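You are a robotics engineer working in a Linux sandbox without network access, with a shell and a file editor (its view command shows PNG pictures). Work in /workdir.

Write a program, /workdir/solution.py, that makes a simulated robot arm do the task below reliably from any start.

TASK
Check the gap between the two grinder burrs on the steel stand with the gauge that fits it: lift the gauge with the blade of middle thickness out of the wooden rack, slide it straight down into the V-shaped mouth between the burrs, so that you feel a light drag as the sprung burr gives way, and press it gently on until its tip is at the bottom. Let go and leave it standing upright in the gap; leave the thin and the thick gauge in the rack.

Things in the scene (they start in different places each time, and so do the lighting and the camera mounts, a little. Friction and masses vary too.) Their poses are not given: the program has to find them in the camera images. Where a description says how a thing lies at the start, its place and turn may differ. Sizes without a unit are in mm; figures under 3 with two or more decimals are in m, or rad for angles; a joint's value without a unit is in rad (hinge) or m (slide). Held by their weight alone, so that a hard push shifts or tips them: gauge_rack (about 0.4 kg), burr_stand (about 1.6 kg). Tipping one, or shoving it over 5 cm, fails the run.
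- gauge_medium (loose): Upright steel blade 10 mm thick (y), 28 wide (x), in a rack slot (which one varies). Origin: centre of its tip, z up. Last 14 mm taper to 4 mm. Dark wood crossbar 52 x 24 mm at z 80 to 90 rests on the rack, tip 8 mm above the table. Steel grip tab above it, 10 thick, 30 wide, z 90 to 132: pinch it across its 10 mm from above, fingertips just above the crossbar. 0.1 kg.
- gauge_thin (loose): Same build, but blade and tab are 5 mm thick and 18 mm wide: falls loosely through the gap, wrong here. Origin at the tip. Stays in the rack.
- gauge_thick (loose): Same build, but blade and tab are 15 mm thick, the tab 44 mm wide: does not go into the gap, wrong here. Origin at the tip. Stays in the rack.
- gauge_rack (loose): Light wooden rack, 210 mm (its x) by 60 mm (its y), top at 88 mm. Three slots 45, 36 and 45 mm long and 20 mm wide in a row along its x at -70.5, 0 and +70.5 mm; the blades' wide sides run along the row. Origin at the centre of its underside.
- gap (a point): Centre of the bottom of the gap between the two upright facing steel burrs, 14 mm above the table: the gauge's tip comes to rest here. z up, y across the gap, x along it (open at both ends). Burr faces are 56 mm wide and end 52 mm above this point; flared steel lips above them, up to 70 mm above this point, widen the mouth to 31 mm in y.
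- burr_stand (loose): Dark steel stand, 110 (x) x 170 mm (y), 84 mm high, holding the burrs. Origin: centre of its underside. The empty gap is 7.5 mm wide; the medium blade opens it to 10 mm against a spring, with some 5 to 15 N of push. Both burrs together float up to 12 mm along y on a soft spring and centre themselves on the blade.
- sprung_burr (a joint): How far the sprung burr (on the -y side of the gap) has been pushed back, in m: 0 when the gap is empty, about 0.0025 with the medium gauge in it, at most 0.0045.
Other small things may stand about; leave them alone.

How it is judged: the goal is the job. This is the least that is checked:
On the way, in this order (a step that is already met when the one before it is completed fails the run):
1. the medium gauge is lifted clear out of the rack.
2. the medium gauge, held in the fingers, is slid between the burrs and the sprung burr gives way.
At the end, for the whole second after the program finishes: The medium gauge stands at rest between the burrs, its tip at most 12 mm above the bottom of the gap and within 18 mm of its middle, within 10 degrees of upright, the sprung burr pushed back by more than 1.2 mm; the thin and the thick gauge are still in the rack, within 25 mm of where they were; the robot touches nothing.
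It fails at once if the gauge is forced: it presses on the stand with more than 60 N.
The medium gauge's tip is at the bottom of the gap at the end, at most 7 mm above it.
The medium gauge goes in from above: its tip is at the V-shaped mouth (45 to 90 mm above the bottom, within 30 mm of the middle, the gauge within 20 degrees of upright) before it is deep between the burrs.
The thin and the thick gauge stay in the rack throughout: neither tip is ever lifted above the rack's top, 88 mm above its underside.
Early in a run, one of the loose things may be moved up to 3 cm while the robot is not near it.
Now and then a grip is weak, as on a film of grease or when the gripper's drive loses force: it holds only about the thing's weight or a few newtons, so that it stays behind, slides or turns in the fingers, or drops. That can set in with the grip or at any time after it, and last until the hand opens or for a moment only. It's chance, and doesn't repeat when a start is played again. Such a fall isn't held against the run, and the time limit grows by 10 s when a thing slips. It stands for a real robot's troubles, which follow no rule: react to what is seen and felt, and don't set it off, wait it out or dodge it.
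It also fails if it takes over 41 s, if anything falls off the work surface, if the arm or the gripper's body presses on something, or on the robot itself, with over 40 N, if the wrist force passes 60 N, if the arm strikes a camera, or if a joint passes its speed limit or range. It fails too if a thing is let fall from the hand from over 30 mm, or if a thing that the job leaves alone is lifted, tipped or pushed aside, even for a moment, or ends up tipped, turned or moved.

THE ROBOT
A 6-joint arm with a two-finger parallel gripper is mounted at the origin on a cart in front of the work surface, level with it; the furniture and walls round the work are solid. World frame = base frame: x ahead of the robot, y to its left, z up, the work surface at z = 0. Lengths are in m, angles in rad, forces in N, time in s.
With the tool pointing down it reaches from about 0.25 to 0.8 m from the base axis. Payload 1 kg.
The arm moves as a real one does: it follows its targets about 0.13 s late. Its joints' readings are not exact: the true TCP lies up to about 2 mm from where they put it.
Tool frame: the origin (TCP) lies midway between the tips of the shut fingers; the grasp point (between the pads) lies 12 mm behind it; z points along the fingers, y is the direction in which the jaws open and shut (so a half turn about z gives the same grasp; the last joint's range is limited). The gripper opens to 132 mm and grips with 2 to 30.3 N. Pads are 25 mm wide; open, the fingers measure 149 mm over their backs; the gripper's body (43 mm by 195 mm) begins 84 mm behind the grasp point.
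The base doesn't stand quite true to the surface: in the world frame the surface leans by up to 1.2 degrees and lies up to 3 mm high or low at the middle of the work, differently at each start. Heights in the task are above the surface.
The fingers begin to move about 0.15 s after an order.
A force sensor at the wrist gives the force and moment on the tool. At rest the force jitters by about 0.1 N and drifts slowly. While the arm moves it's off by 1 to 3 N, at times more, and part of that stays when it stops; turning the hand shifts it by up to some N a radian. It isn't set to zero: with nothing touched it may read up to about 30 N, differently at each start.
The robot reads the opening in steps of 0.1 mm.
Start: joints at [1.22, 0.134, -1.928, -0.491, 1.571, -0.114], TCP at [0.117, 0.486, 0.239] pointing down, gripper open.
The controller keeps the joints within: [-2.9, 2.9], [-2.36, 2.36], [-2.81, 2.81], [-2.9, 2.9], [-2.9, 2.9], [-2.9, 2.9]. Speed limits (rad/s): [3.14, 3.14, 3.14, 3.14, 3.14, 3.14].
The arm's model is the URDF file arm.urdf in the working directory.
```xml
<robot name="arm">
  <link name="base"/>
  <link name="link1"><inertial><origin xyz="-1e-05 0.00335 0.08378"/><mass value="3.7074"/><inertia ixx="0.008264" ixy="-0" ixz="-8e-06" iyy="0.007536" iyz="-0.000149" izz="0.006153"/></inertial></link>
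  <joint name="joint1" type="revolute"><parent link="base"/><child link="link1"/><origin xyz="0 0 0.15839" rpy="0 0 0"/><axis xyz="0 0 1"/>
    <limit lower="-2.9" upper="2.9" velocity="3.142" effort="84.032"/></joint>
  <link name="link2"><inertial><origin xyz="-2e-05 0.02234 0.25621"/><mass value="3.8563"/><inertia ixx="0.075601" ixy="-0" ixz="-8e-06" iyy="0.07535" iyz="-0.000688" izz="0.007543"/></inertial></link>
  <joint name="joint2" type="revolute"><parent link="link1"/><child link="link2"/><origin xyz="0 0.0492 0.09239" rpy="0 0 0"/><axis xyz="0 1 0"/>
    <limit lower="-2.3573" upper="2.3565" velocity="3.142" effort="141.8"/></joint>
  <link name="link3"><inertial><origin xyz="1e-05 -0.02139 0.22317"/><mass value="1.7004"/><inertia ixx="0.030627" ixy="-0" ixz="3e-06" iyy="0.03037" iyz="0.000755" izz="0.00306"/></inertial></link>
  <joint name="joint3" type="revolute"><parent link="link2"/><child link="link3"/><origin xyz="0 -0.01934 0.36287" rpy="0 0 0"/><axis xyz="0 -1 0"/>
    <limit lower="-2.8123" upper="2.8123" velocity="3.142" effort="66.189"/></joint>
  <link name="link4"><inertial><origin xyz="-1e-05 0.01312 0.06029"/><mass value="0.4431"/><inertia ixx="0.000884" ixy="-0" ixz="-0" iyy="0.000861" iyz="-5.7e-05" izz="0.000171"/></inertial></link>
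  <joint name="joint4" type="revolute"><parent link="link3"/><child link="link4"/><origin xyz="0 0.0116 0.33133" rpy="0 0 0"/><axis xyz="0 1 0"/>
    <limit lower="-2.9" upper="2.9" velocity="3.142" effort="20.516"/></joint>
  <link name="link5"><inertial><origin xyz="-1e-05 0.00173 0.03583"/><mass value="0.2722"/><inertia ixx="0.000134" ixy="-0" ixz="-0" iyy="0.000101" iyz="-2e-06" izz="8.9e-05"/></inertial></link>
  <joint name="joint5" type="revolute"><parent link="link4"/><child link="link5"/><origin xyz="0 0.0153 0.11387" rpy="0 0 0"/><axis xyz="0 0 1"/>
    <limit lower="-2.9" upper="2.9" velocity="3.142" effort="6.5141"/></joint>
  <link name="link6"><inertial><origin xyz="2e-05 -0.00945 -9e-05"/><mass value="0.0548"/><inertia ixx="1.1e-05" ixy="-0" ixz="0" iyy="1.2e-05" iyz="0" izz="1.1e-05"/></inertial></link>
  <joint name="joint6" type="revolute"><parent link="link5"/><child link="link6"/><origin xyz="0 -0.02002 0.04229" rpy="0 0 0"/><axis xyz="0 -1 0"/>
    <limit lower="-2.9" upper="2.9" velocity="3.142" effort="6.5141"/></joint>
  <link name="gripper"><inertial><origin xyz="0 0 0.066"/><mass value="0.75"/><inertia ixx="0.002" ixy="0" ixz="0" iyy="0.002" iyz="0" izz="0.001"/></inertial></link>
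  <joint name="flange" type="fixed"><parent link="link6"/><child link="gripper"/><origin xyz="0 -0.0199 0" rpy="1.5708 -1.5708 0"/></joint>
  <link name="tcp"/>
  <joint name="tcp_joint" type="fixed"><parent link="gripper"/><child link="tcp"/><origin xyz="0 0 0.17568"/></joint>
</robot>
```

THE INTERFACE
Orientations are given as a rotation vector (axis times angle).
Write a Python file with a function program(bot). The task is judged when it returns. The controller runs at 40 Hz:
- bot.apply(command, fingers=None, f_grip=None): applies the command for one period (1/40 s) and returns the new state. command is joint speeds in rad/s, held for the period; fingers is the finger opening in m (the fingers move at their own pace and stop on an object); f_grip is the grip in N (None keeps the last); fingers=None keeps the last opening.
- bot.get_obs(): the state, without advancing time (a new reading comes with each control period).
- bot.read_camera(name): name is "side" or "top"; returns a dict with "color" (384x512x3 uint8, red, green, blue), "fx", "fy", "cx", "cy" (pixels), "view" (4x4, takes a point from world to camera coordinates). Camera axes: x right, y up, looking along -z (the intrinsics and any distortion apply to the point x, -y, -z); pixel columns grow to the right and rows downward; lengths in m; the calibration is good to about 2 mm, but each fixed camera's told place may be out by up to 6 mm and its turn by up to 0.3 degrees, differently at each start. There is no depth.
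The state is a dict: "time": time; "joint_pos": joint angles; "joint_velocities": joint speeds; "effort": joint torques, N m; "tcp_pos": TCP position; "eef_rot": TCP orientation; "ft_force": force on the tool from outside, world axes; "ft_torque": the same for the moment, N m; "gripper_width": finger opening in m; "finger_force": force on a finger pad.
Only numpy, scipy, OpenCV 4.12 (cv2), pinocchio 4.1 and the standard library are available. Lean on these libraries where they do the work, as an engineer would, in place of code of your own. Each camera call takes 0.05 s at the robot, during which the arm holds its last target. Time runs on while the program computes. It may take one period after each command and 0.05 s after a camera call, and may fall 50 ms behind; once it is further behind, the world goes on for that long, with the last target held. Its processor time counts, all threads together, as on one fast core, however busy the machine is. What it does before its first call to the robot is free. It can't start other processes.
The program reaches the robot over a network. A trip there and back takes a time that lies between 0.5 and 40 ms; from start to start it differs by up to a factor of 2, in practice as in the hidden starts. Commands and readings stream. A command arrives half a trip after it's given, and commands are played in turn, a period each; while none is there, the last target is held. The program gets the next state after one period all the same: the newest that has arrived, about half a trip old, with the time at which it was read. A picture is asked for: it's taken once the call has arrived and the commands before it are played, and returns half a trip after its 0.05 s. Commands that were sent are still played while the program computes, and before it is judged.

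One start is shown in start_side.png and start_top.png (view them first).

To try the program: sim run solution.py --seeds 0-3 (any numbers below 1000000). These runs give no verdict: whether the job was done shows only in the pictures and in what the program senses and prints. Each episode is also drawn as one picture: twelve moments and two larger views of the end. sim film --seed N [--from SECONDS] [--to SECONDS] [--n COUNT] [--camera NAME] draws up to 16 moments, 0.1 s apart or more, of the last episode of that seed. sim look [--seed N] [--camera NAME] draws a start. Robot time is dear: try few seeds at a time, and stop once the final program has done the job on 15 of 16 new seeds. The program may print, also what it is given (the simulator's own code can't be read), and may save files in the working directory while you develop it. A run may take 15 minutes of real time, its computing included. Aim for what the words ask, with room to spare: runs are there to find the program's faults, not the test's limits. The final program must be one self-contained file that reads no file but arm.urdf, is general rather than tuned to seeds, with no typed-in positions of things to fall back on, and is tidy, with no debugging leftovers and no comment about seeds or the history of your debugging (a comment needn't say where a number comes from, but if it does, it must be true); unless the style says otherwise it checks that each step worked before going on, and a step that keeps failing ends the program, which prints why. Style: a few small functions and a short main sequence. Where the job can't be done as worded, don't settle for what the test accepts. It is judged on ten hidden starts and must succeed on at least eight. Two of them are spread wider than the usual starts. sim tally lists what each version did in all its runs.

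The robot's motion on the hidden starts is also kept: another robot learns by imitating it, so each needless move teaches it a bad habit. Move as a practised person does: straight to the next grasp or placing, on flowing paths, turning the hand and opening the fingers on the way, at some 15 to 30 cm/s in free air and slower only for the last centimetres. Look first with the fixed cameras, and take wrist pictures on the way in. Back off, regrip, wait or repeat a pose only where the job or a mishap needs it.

View /workdir/start_side.png

View /workdir/start_top.png

```bash
cd /workdir; ls -la; sim --help; cat arm.urdf | head -5; nproc; python -c "import matplotlib, PIL"
```

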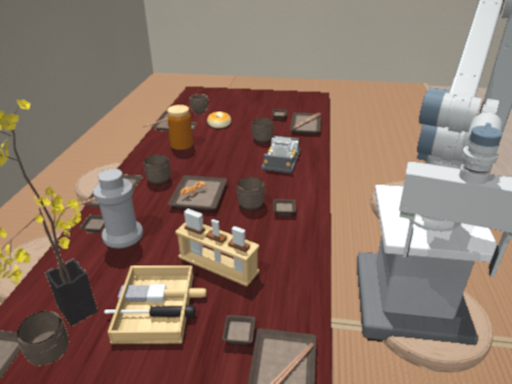

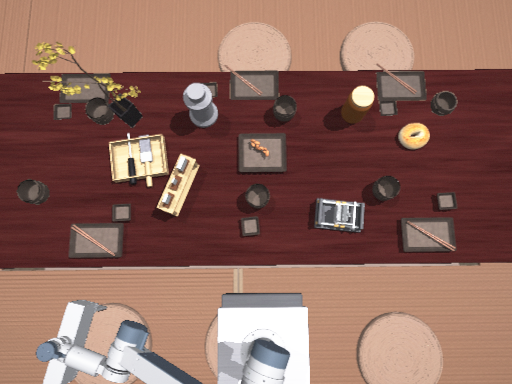

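```text
total 516
drwxr-xr-x  3 agent agent   4096 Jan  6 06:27 .
drwxr-xr-x 23 root  root    4096 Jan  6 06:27 ..
-rw-r--r--  1 agent agent   3039 Jan  1  1970 arm.urdf
drwxr-xr-x  2 agent agent   4096 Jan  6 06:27 pics
-rw-r--r--  1 agent agent 225646 Jan  1  1970 start_side.png
-rw-r--r--  1 agent agent 280605 Jan  1  1970 start_top.png
usage: sim [-h] {run,look,film,tally} ...

positional arguments:
  {run,look,film,tally}

options:
  -h, --help            show this help message and exit
<robot name="arm">
  <link name="base"/>
  <link name="link1"><inertial><origin xyz="-1e-05 0.00335 0.08378"/><mass value="3.7074"/><inertia ixx="0.008264" ixy="-0" ixz="-8e-06" iyy="0.007536" iyz="-0.000149" izz="0.006153"/></inertial></link>
  <joint name="joint1" type="revolute"><parent link="base"/><child link="link1"/><origin xyz="0 0 0.15839" rpy="0 0 0"/><axis xyz="0 0 1"/>
    <limit lower="-2.9" upper="2.9" velocity="3.142" effort="84.032"/></joint>
4
Traceback (most recent call last):
  File "<string>", line 1, in <module>
    import matplotlib, PIL
ModuleNotFoundError: No module named 'matplotlib'
```

```bash
cd /workdir; for c in run look film tally; do sim $c --help; done; ls pics; python -V; pip list 2>/dev/null; which gcc
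```

```bash
cd /workdir; python -c "
import cv2,numpy as np
s=cv2.imread('start_side.png');t=cv2.imread('start_top.png')
def c(i,x,y,w=110): return cv2.resize(i[y-w//2:y+w//2,x-w//2:x+w//2],(660,660),interpolation=cv2.INTER_CUBIC)
cv2.imwrite('z.png',np.vstack([np.hstack([c(s,218,248),c(s,282,155,66)]),np.hstack([c(t,178,185,82),c(t,340,215,66)])]))"
```

View /workdir/z.png

```text
usage: sim run [-h] [--seeds SEEDS] [--film] program

positional arguments:
  program

options:
  -h, --help     show this help message and exit
  --seeds SEEDS
  --film
usage: sim look [-h] [--seed SEED] [--camera CAMERA]

options:
  -h, --help       show this help message and exit
  --seed SEED
  --camera CAMERA
usage: sim film [-h] [--seed SEED] [--from START] [--to STOP] [--n N]
                [--camera CAMERA]

options:
  -h, --help       show this help message and exit
  --seed SEED
  --from START
  --to STOP
  --n N
  --camera CAMERA
usage: sim tally [-h] [program]

positional arguments:
  program

options:
  -h, --help  show this help message and exit
Python 3.13.15
which: no gcc in (/usr/local/sbin:/usr/local/bin:/usr/sbin:/usr/bin:/sbin:/bin)
```

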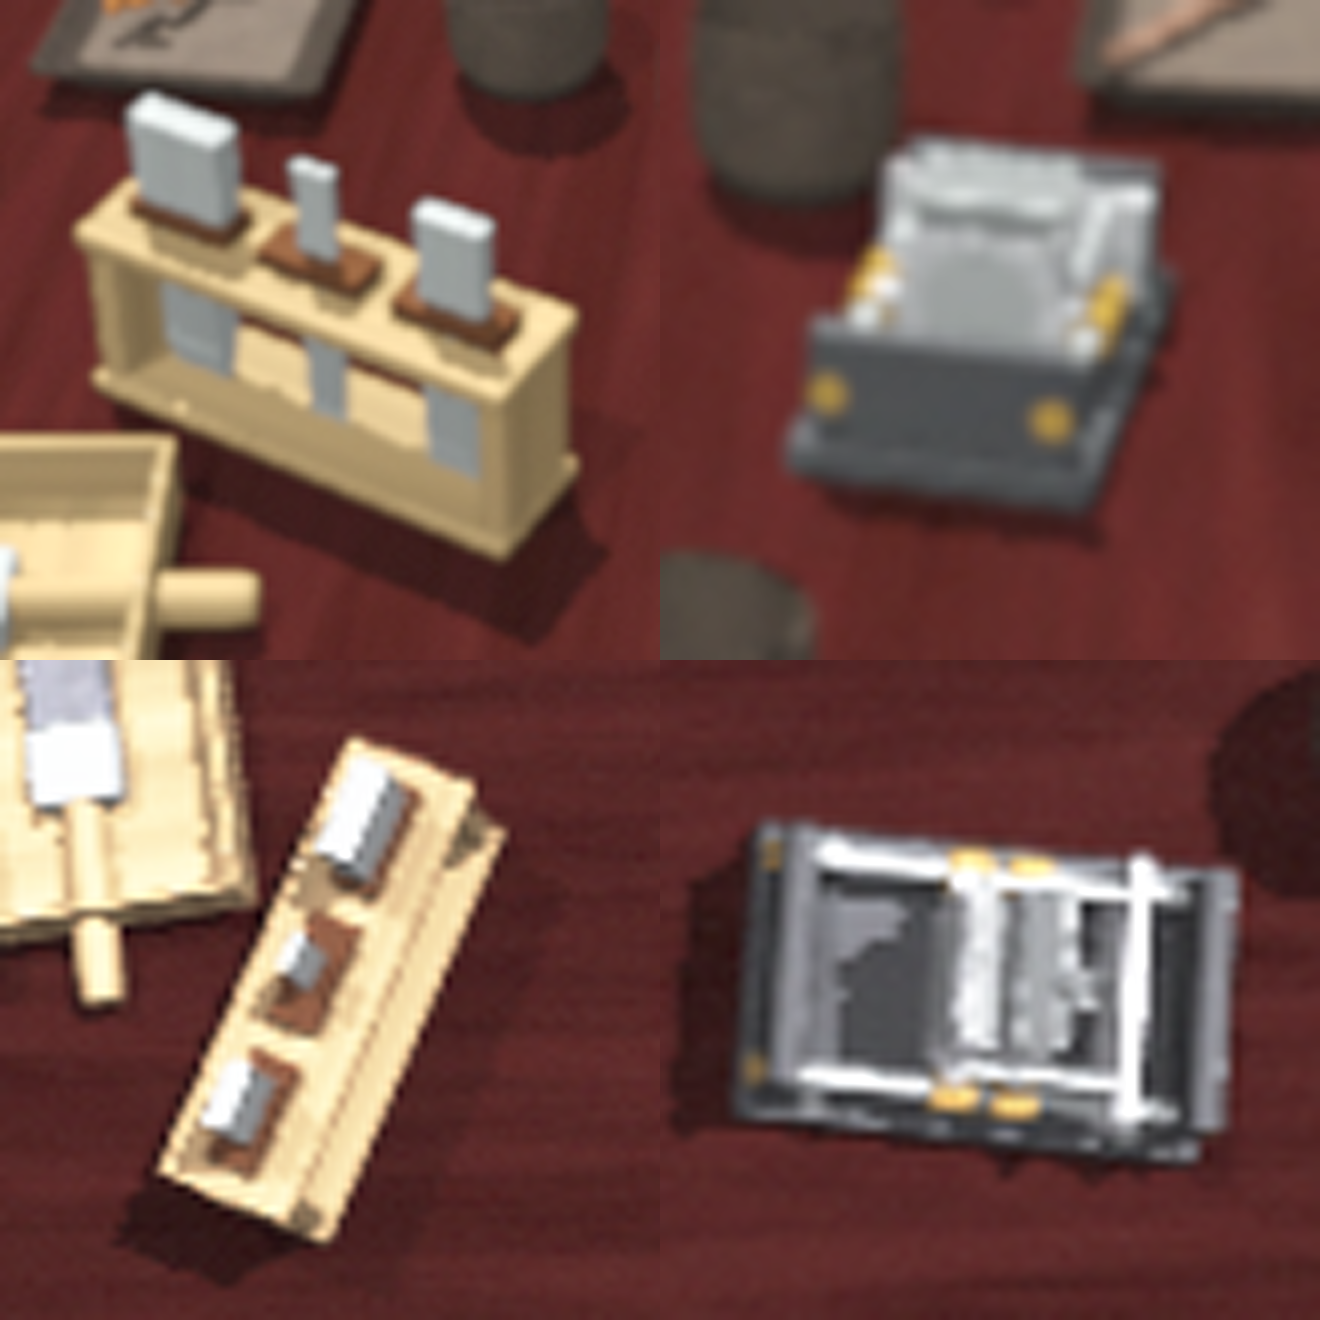

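```bash
cd /workdir; time sim look --seed 1; sim look --seed 2 --camera top; ls -la pics; sim look --seed 2 --camera foo
```

```text
picture: /workdir/pics/look_1.png
picture: /workdir/pics/look_2.png
total 508
drwxr-xr-x 2 agent agent   4096 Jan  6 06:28 .
drwxr-xr-x 3 agent agent   4096 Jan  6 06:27 ..
-rw-r--r-- 1 agent agent 221258 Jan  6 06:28 look_1.png
-rw-r--r-- 1 agent agent 283261 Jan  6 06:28 look_2.png

real	0m6.943s
user	0m0.040s
sys	0m0.009s
refused: cameras: side, top
```

```bash
cd /workdir; mkdir -p dev data; cat > dev/grab.py <<'E'
import pickle, time, os, numpy as np
def program(bot):
    o=bot.get_obs()
    d={'obs':o}
    for n in ('top','side'):
        d[n]=bot.read_camera(n)
    d['top2']=bot.read_camera('top')
    d['side2']=bot.read_camera('side')
    k=len(os.listdir('/workdir/data'))
    fn='/workdir/data/g_%d.pkl'%int(time.time()*1000)
    pickle.dump(d,open(fn,'wb'))
    np.set_printoptions(precision=4,suppress=True)
    print(fn,o, bot.get_obs()['time'])
    for n in ('top','side'):
        print({k:v for k,v in d[n].items() if k!='color'})
E
time sim run dev/grab.py --seeds 0-1; ls data pics
```

```text
seed 0: ran (1.51 s)
  peaks (forces smoothed over 0.04 s; joint_speed as a share of its limit): {'wrist_N': 0.03, 'joint_speed': 0.0}
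  printed:
    /workdir/data/g_1799216912497.pkl {'time': 0.0, 'joint_pos': array([ 1.2202,  0.1345, -1.9283, -0.4906,  1.5708, -0.1138]), 'joint_velocities': array([ 0.0013, -0.0011,  0.0021, -0.0016, -0.0025,  0.0003]), 'effort': array([  0.004 , -12.422 ,  12.596 ,  -1.9576,  -0.0046,   0.0108]), 'tcp_pos': array([0.1172, 0.4858, 0.238 ]), 'eef_rot': array([ 2.4677,  1.943 , -0.0019]), 'ft_force': array([  4.1363,   7.8313, -13.1098]), 'ft_torque': array([ 0.2033, -0.2544, -0.0865]), 'finger_force': 0.0, 'gripper_width': 0.13176} 0.2083
    {'fx': 365.2289746748767, 'fy': 365.2289746748767, 'cx': 259.06696783593844, 'cy': 194.36997820312925, 'view': array([[ 0.0026, -1.    , -0.0087,  0.0108],
           [ 0.9822,  0.0009,  0.1877, -0.5593],
           [-0.1877, -0.009 ,  0.9822, -1.2549],
           [ 0.    ,  0.    ,  0.    ,  1.    ]])}
    {'fx': 424.98103857869046, 'fy': 424.98103857869046, 'cx': 252.13556737362876, 'cy': 191.7649670754721, 'view': array([[-0.985 , -0.1722, -0.0128,  0.5305],
           [ 0.0829, -0.5366,  0.8398, -0.0918],
           [-0.1515,  0.8261,  0.5428, -1.2601],
           [ 0.    ,  0.    ,  0.    ,  1.    ]])}
seed 1: ran (1.51 s)
  peaks (forces smoothed over 0.04 s; joint_speed as a share of its limit): {'wrist_N': 0.03, 'joint_speed': 0.0}
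  printed:
    /workdir/data/g_1799216911238.pkl {'time': 0.0, 'joint_pos': array([ 1.2202,  0.1345, -1.9283, -0.4906,  1.5708, -0.1138]), 'joint_velocities': array([-0.0005,  0.0004,  0.0011,  0.0013,  0.0027,  0.0021]), 'effort': array([ -0.1941, -16.77  ,  12.6957,  -1.9644,   0.017 ,   0.0251]), 'tcp_pos': array([0.1172, 0.4858, 0.238 ]), 'eef_rot': array([ 2.4677,  1.9431, -0.0018]), 'ft_force': array([ 1.1334, -7.5505, -3.3828]), 'ft_torque': array([-0.0748,  0.0309, -0.0746]), 'finger_force': 0.0, 'gripper_width': 0.13176} 0.2083
    {'fx': 365.2289746748767, 'fy': 365.2289746748767, 'cx': 259.06696783593844, 'cy': 194.36997820312925, 'view': array([[-0.019 , -0.9998,  0.005 ,  0.0052],
           [ 0.9889, -0.018 ,  0.1477, -0.5283],
           [-0.1476,  0.0078,  0.989 , -1.2698],
           [ 0.    ,  0.    ,  0.    ,  1.    ]])}
    {'fx': 424.98103857869046, 'fy': 424.98103857869046, 'cx': 252.13556737362876, 'cy': 191.7649670754721, 'view': array([[-0.9878, -0.1556,  0.0103,  0.5277],
           [ 0.0939, -0.541 ,  0.8358, -0.0912],
           [-0.1245,  0.8265,  0.549 , -1.2881],
           [ 0.    ,  0.    ,  0.    ,  1.    ]])}
2 run
data:
g_1799216911238.pkl
g_1799216912497.pkl

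pics:
look_1.png
look_2.png

real	0m8.800s
user	0m0.049s
sys	0m0.004s
```

```bash
cd /workdir; rm data/*; cat > dev/grab.py <<'E'
import pickle, time, os, numpy as np
def program(bot):
    o=bot.get_obs()
    d={'obs':o}
    for n in ('top','side'):
        d[n]=bot.read_camera(n)
    d['top2']=bot.read_camera('top')
    d['side2']=bot.read_camera('side')
    fn='/workdir/data/g_%d.pkl'%int(abs(o['ft_force'][0])*1e7)
    pickle.dump(d,open(fn,'wb'))
    print(fn)
E
cat > dev/ren.py <<'E'
import sys,re,os
s=None
for l in sys.stdin:
    m=re.match(r'seed (\d+)',l)
    if m: s=int(m[1])
    m=re.search(r'(/workdir/data/g_\d+.pkl)',l)
    if m: os.rename(m[1],'/workdir/data/s%d.pkl'%s)
E
sim run dev/grab.py --seeds 0-15 | python dev/ren.py; ls data; python -c "
import pickle,cv2,numpy as np
D=[pickle.load(open(f'data/s{i}.pkl','rb')) for i in range(16)]
for n in ('top','side'):
  cv2.imwrite(n+'.png',np.vstack([np.hstack([D[4*r+c][n]['color'][:,:,::-1] for c in range(4)]) for r in range(4)]))
print([ (D[i]['top']['color'].astype(float)-D[i]['top2']['color']).std() for i in range(16)])
print([ (D[i]['top']['fx'],D[i]['side']['fx']) for i in range(16)])
for d in D: print(np.linalg.inv(d['top']['view'])[:3,3],np.linalg.inv(d['side']['view'])[:3,3])
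"
```

View /workdir/top.png

View /workdir/side.png

```text
s0.pkl
s1.pkl
s10.pkl
s11.pkl
s12.pkl
s13.pkl
s14.pkl
s15.pkl
s2.pkl
s3.pkl
s4.pkl
s5.pkl
s6.pkl
s7.pkl
s8.pkl
s9.pkl
[np.float64(1.7572278617976613), np.float64(1.7968103685702939), np.float64(1.6621847500730005), np.float64(1.7796904796727133), np.float64(1.809805207276271), np.float64(1.8229837502700086), np.float64(1.808606083486518), np.float64(1.7200882394739316), np.float64(1.73124608420538), np.float64(1.8272603371261917), np.float64(1.6117012266676531), np.float64(1.767388904345054), np.float64(1.7868694001655405), np.float64(1.6118061117055444), np.float64(1.7184341812004096), np.float64(1.659466136696596)]
[(365.2289746748767, 424.98103857869046), (365.2289746748767, 424.98103857869046), (365.2289746748767, 424.98103857869046), (365.2289746748767, 424.98103857869046), (365.2289746748767, 424.98103857869046), (365.2289746748767, 424.98103857869046), (365.2289746748767, 424.98103857869046), (365.2289746748767, 424.98103857869046), (365.2289746748767, 424.98103857869046), (365.2289746748767, 424.98103857869046), (365.2289746748767, 424.98103857869046), (365.2289746748767, 424.98103857869046), (365.2289746748767, 424.98103857869046), (365.2289746748767, 424.98103857869046), (365.2289746748767, 424.98103857869046), (365.2289746748767, 424.98103857869046)]
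[ 3.13737305e-01 -6.30709213e-05  1.33759964e+00] [0.33922906 1.08312279 0.76782488]
[0.33510934 0.00559407 1.3338408 ] [0.3694226  1.09744603 0.7778892 ]
[ 0.29454262 -0.02223754  1.35749383] [0.35889067 1.08074528 0.78507111]
[ 0.2877625  -0.01159094  1.34669141] [0.32334623 1.08466676 0.76748769]
[0.33085809 0.00703236 1.33245548] [0.35471218 1.10061025 0.77813928]
[ 0.2901661  -0.02078416  1.3559831 ] [0.36779052 1.07315413 0.77982556]
[ 0.31683979 -0.02093052  1.3635651 ] [0.35296899 1.08382111 0.78623086]
[ 0.30193653 -0.00848522  1.32618966] [0.33368021 1.06030936 0.763969  ]
[0.29792408 0.01122489 1.35022567] [0.37282039 1.10098332 0.76908447]
[0.30548628 0.00741763 1.35671498] [0.36790964 1.07727149 0.7539093 ]
[ 0.32080524 -0.01153541  1.36535943] [0.36389387 1.10609175 0.76534099]
[0.2802611  0.00974268 1.3233586 ] [0.33837935 1.09384087 0.74646211]
[0.27639844 0.00780623 1.35755643] [0.35178464 1.08739792 0.76104121]
[ 0.32896595 -0.01882133  1.33957987] [0.37490351 1.06967583 0.76547085]
[0.27714781 0.00821403 1.32566719] [0.36485978 1.11140426 0.74713749]
[ 0.28841192 -0.03336789  1.32372554] [0.36872063 1.06290449 0.78392337]
```

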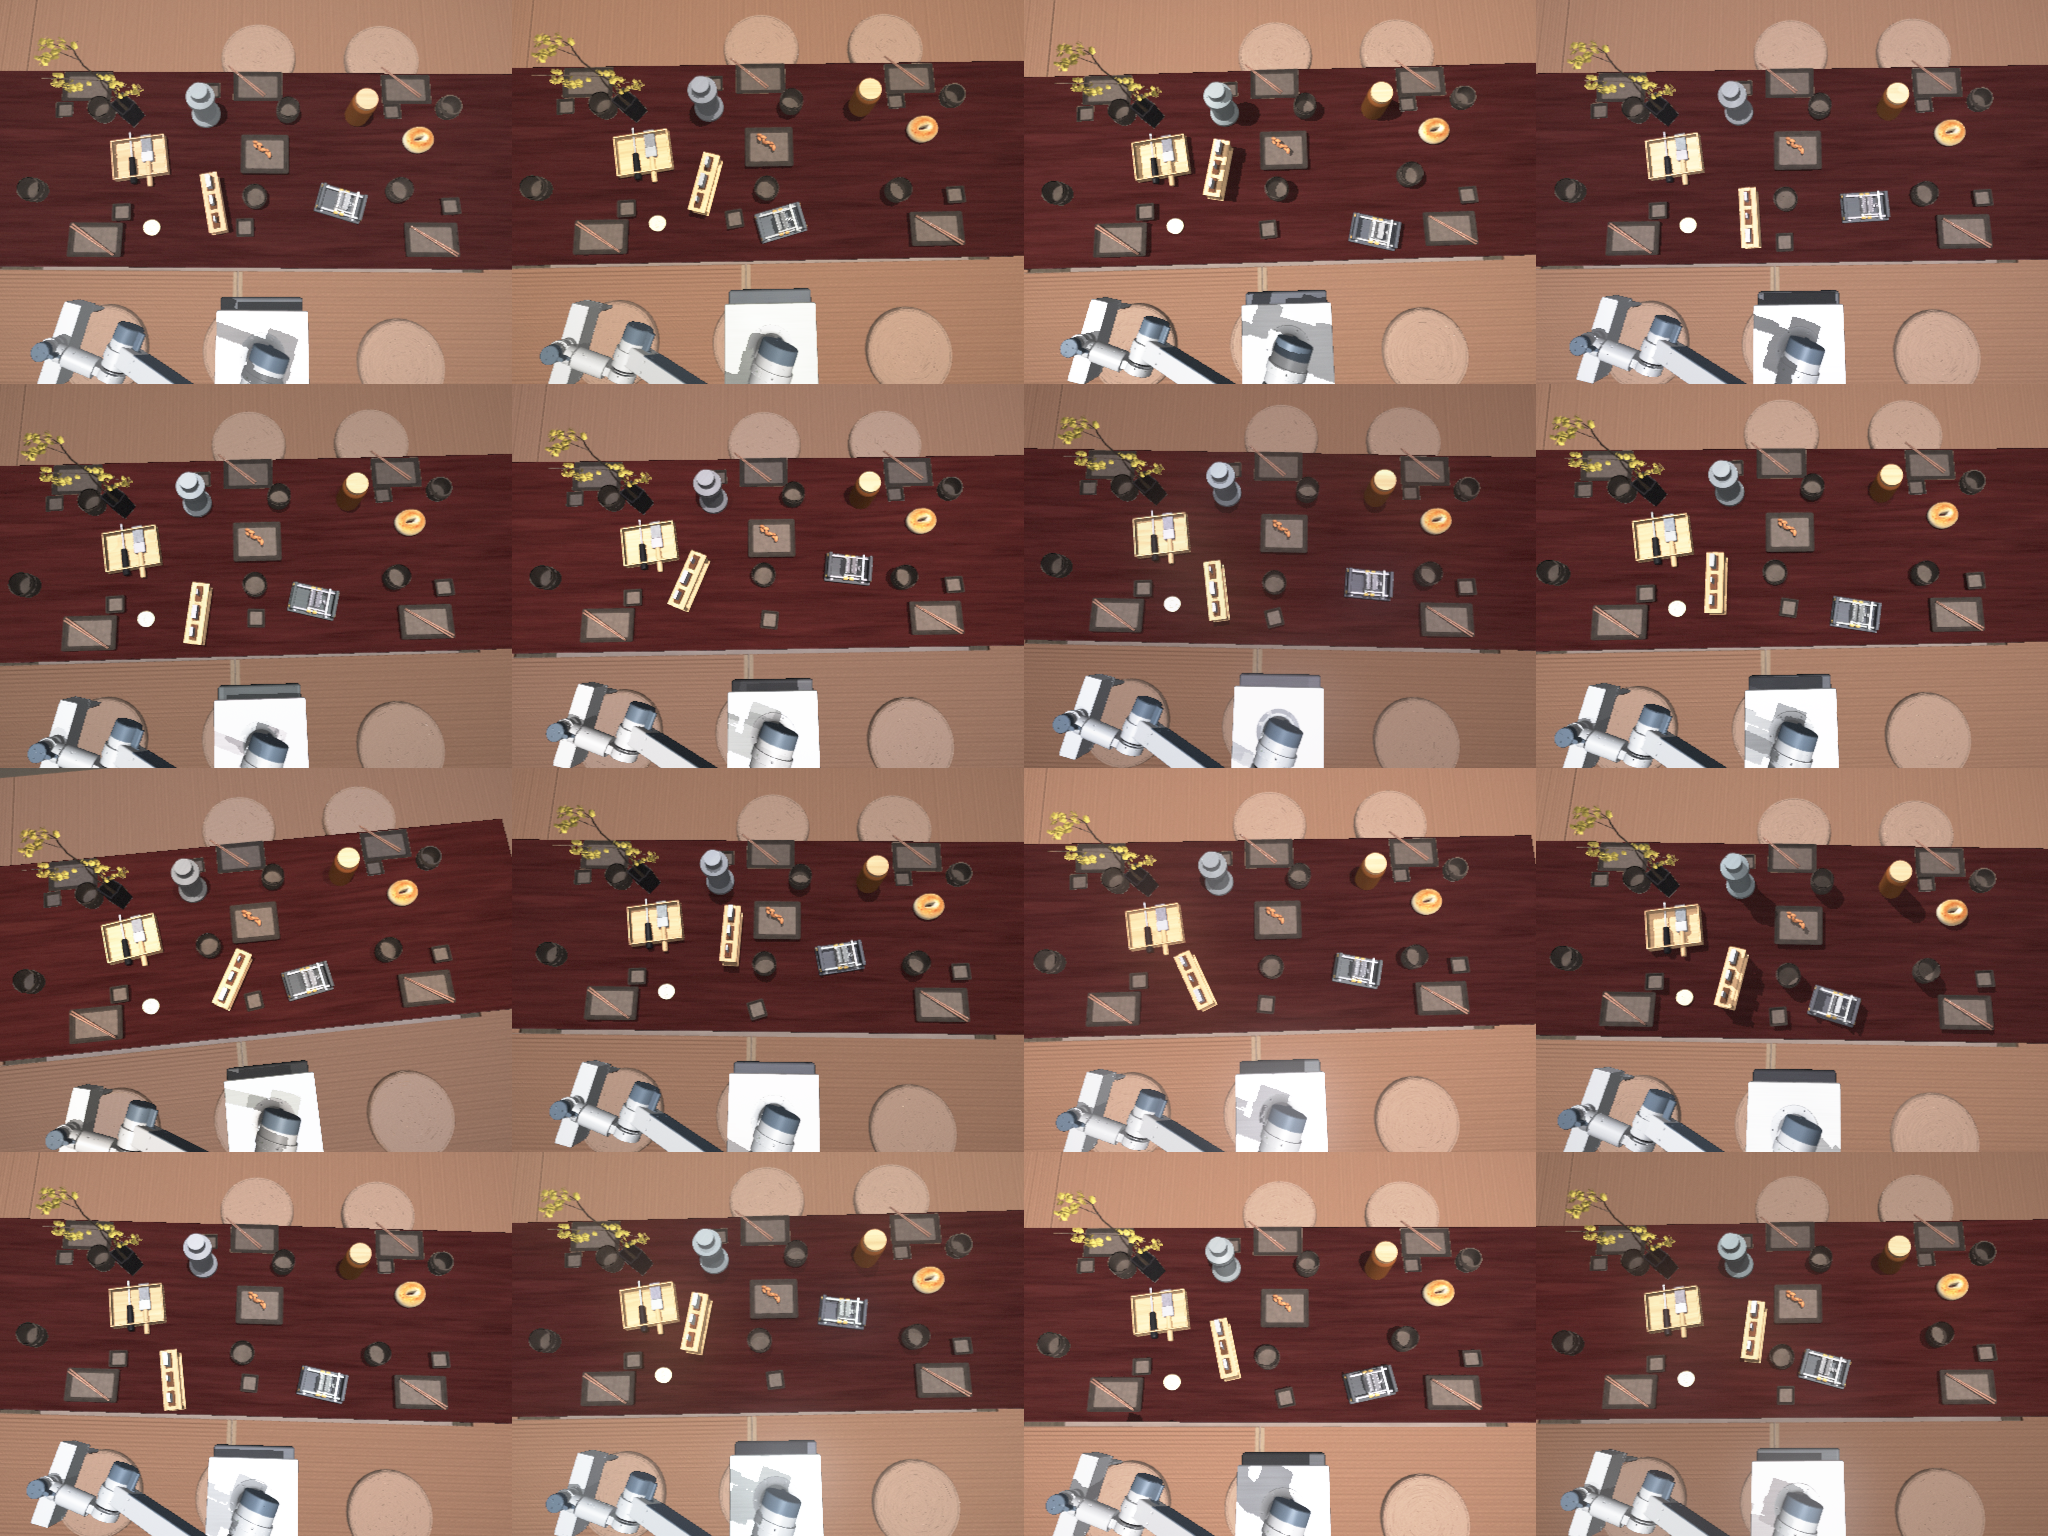

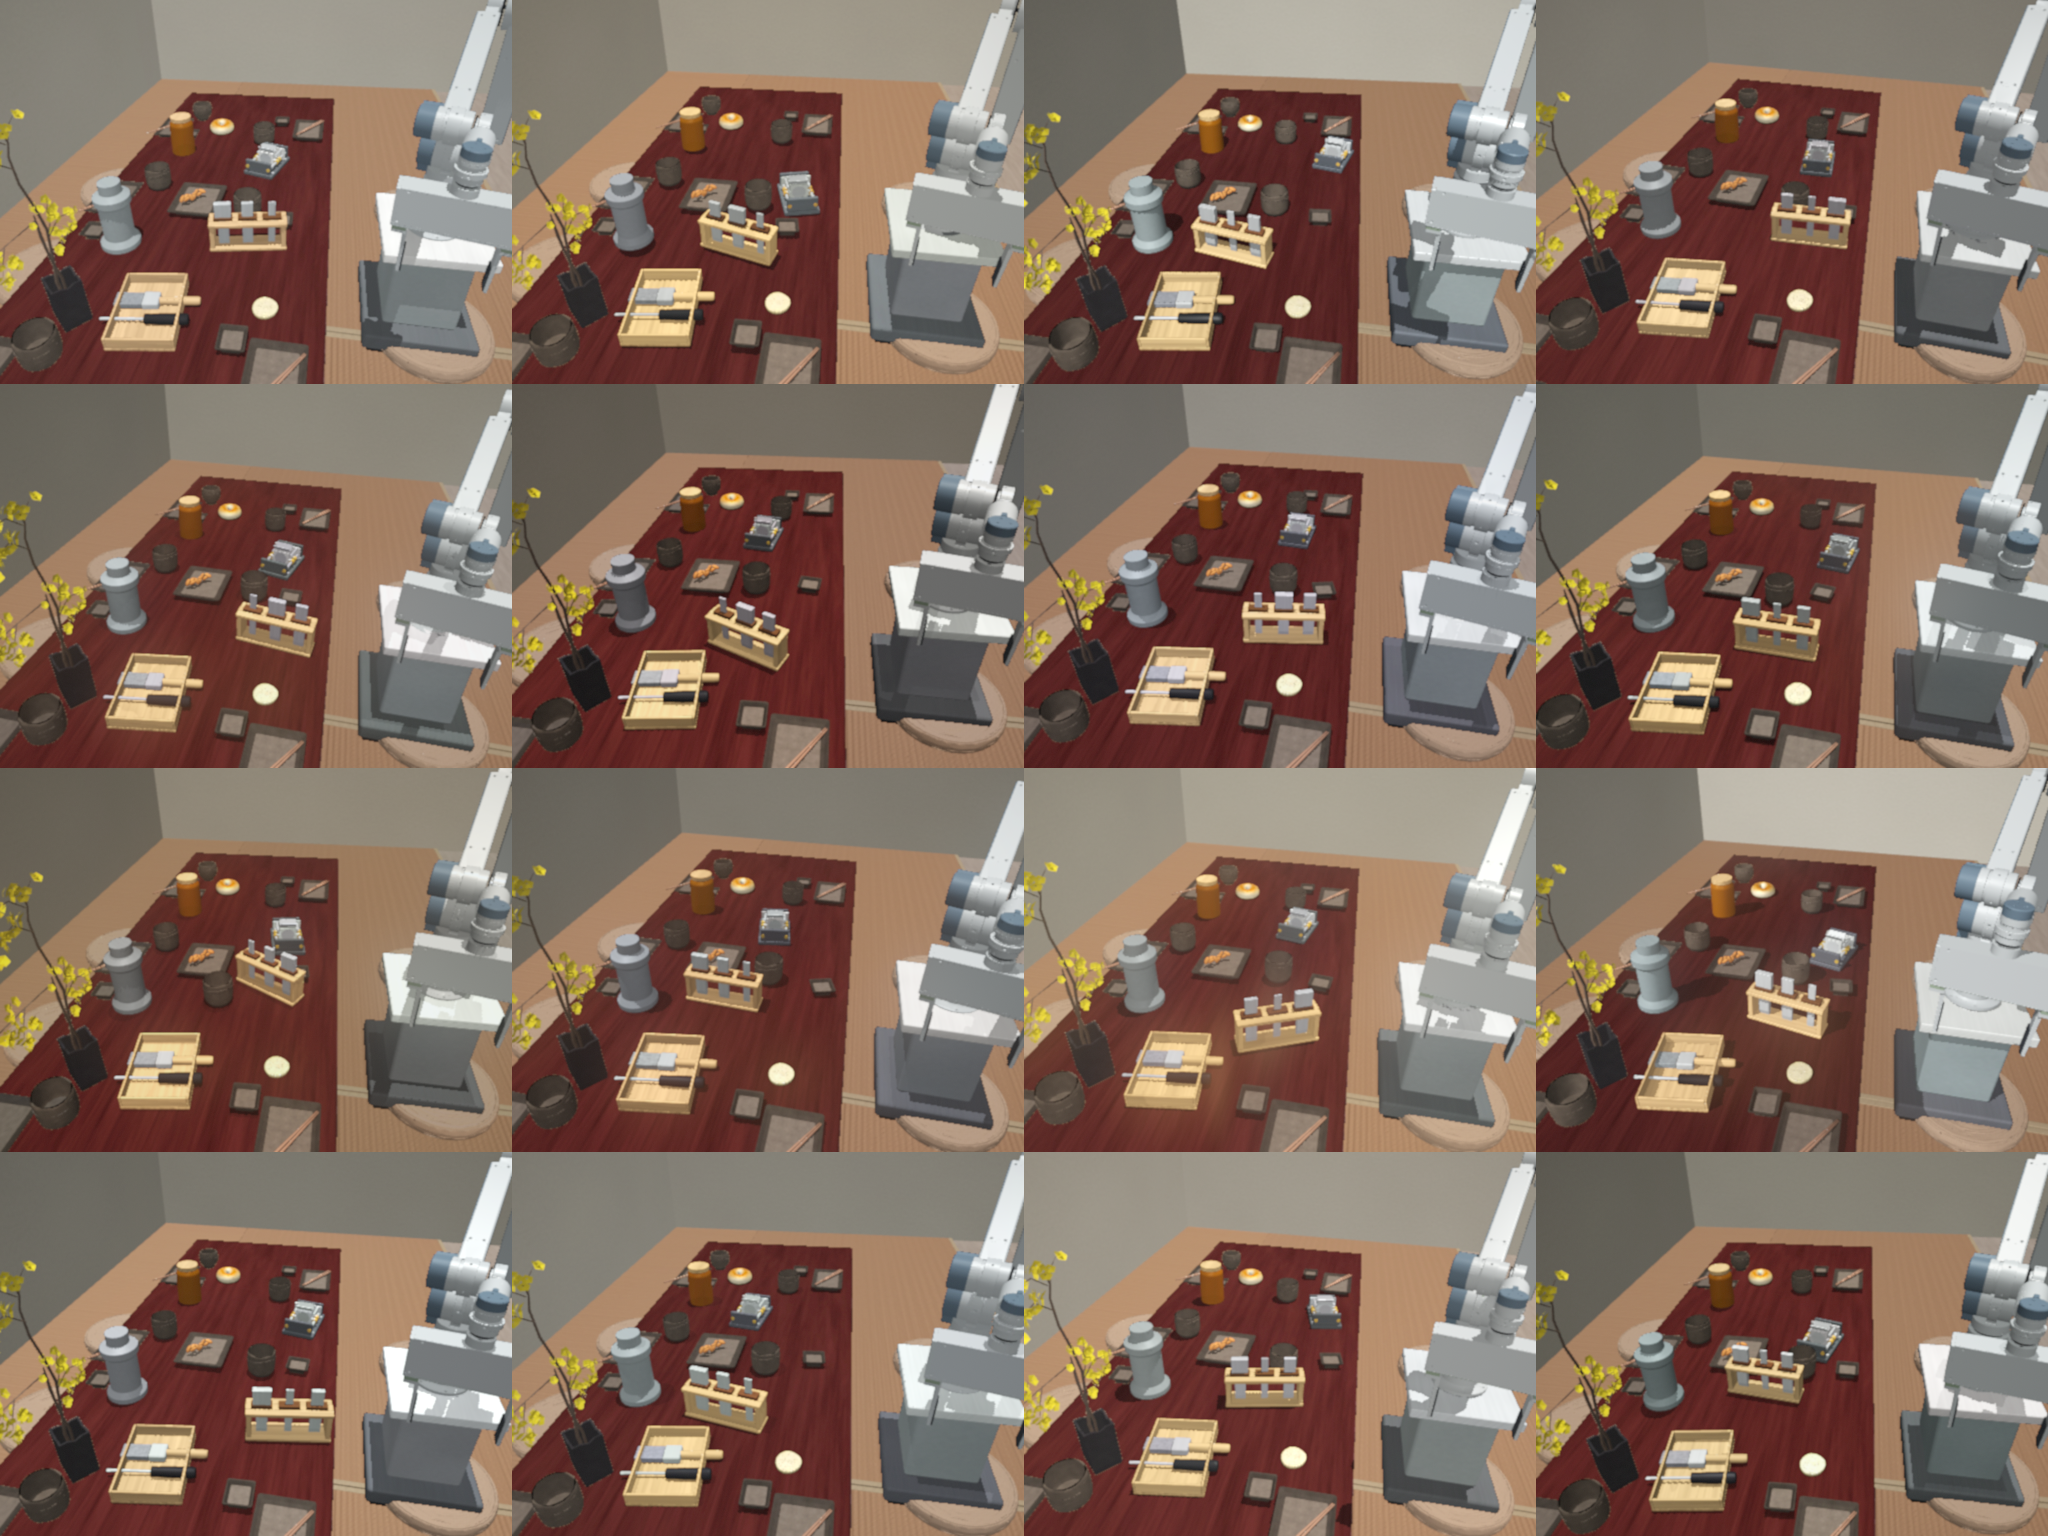

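```bash
cd /workdir; cat > dev/u.py <<'E'
import pickle,cv2,numpy as np
np.set_printoptions(precision=4,suppress=True,linewidth=160)
def load(i): return pickle.load(open(f'/workdir/data/s{i}.pkl','rb'))
def proj(c,P):
    p=np.asarray(P)@c['view'][:3,:3].T+c['view'][:3,3]
    return np.stack([c['cx']+c['fx']*p[...,0]/-p[...,2],c['cy']-c['fy']*p[...,1]/-p[...,2]],-1)
def crop(c,uv,w,S=600):
    k=S/w
    M=np.array([[k,0,S/2-k*uv[0]],[0,k,S/2-k*uv[1]]])
    return cv2.warpAffine(c['color'][:,:,::-1],M,(S,S),flags=cv2.INTER_CUBIC),M
def grid(L,n):
    L=list(L)
    while len(L)%n: L.append(L[0]*0)
    return np.vstack([np.hstack(L[i:i+n]) for i in range(0,len(L),n)])
E
cd dev; python -c "
from u import *
L=[]
for n,w in (('top',130),('side',220)):
  for s in (0,2,6):
    d=load(s); L.append(crop(d[n],proj(d[n],d['obs']['tcp_pos']+[0,0,.11]),w,660)[0])
cv2.imwrite('../z.png',grid(L,3))
L=[]
for s,(u,v),(a,b) in ((0,(341,203),(267,160)),(1,(268,222),(286,193)),(2,(351,231),(309,153)),(8,(308,212),(288,167))):
    d=load(s); L+=[crop(d['top'],(u,v),64,500)[0],crop(d['side'],(a,b),64,500)[0]]
cv2.imwrite('../z2.png',grid(L,4))
"
```

View /workdir/z.png

View /workdir/z2.png

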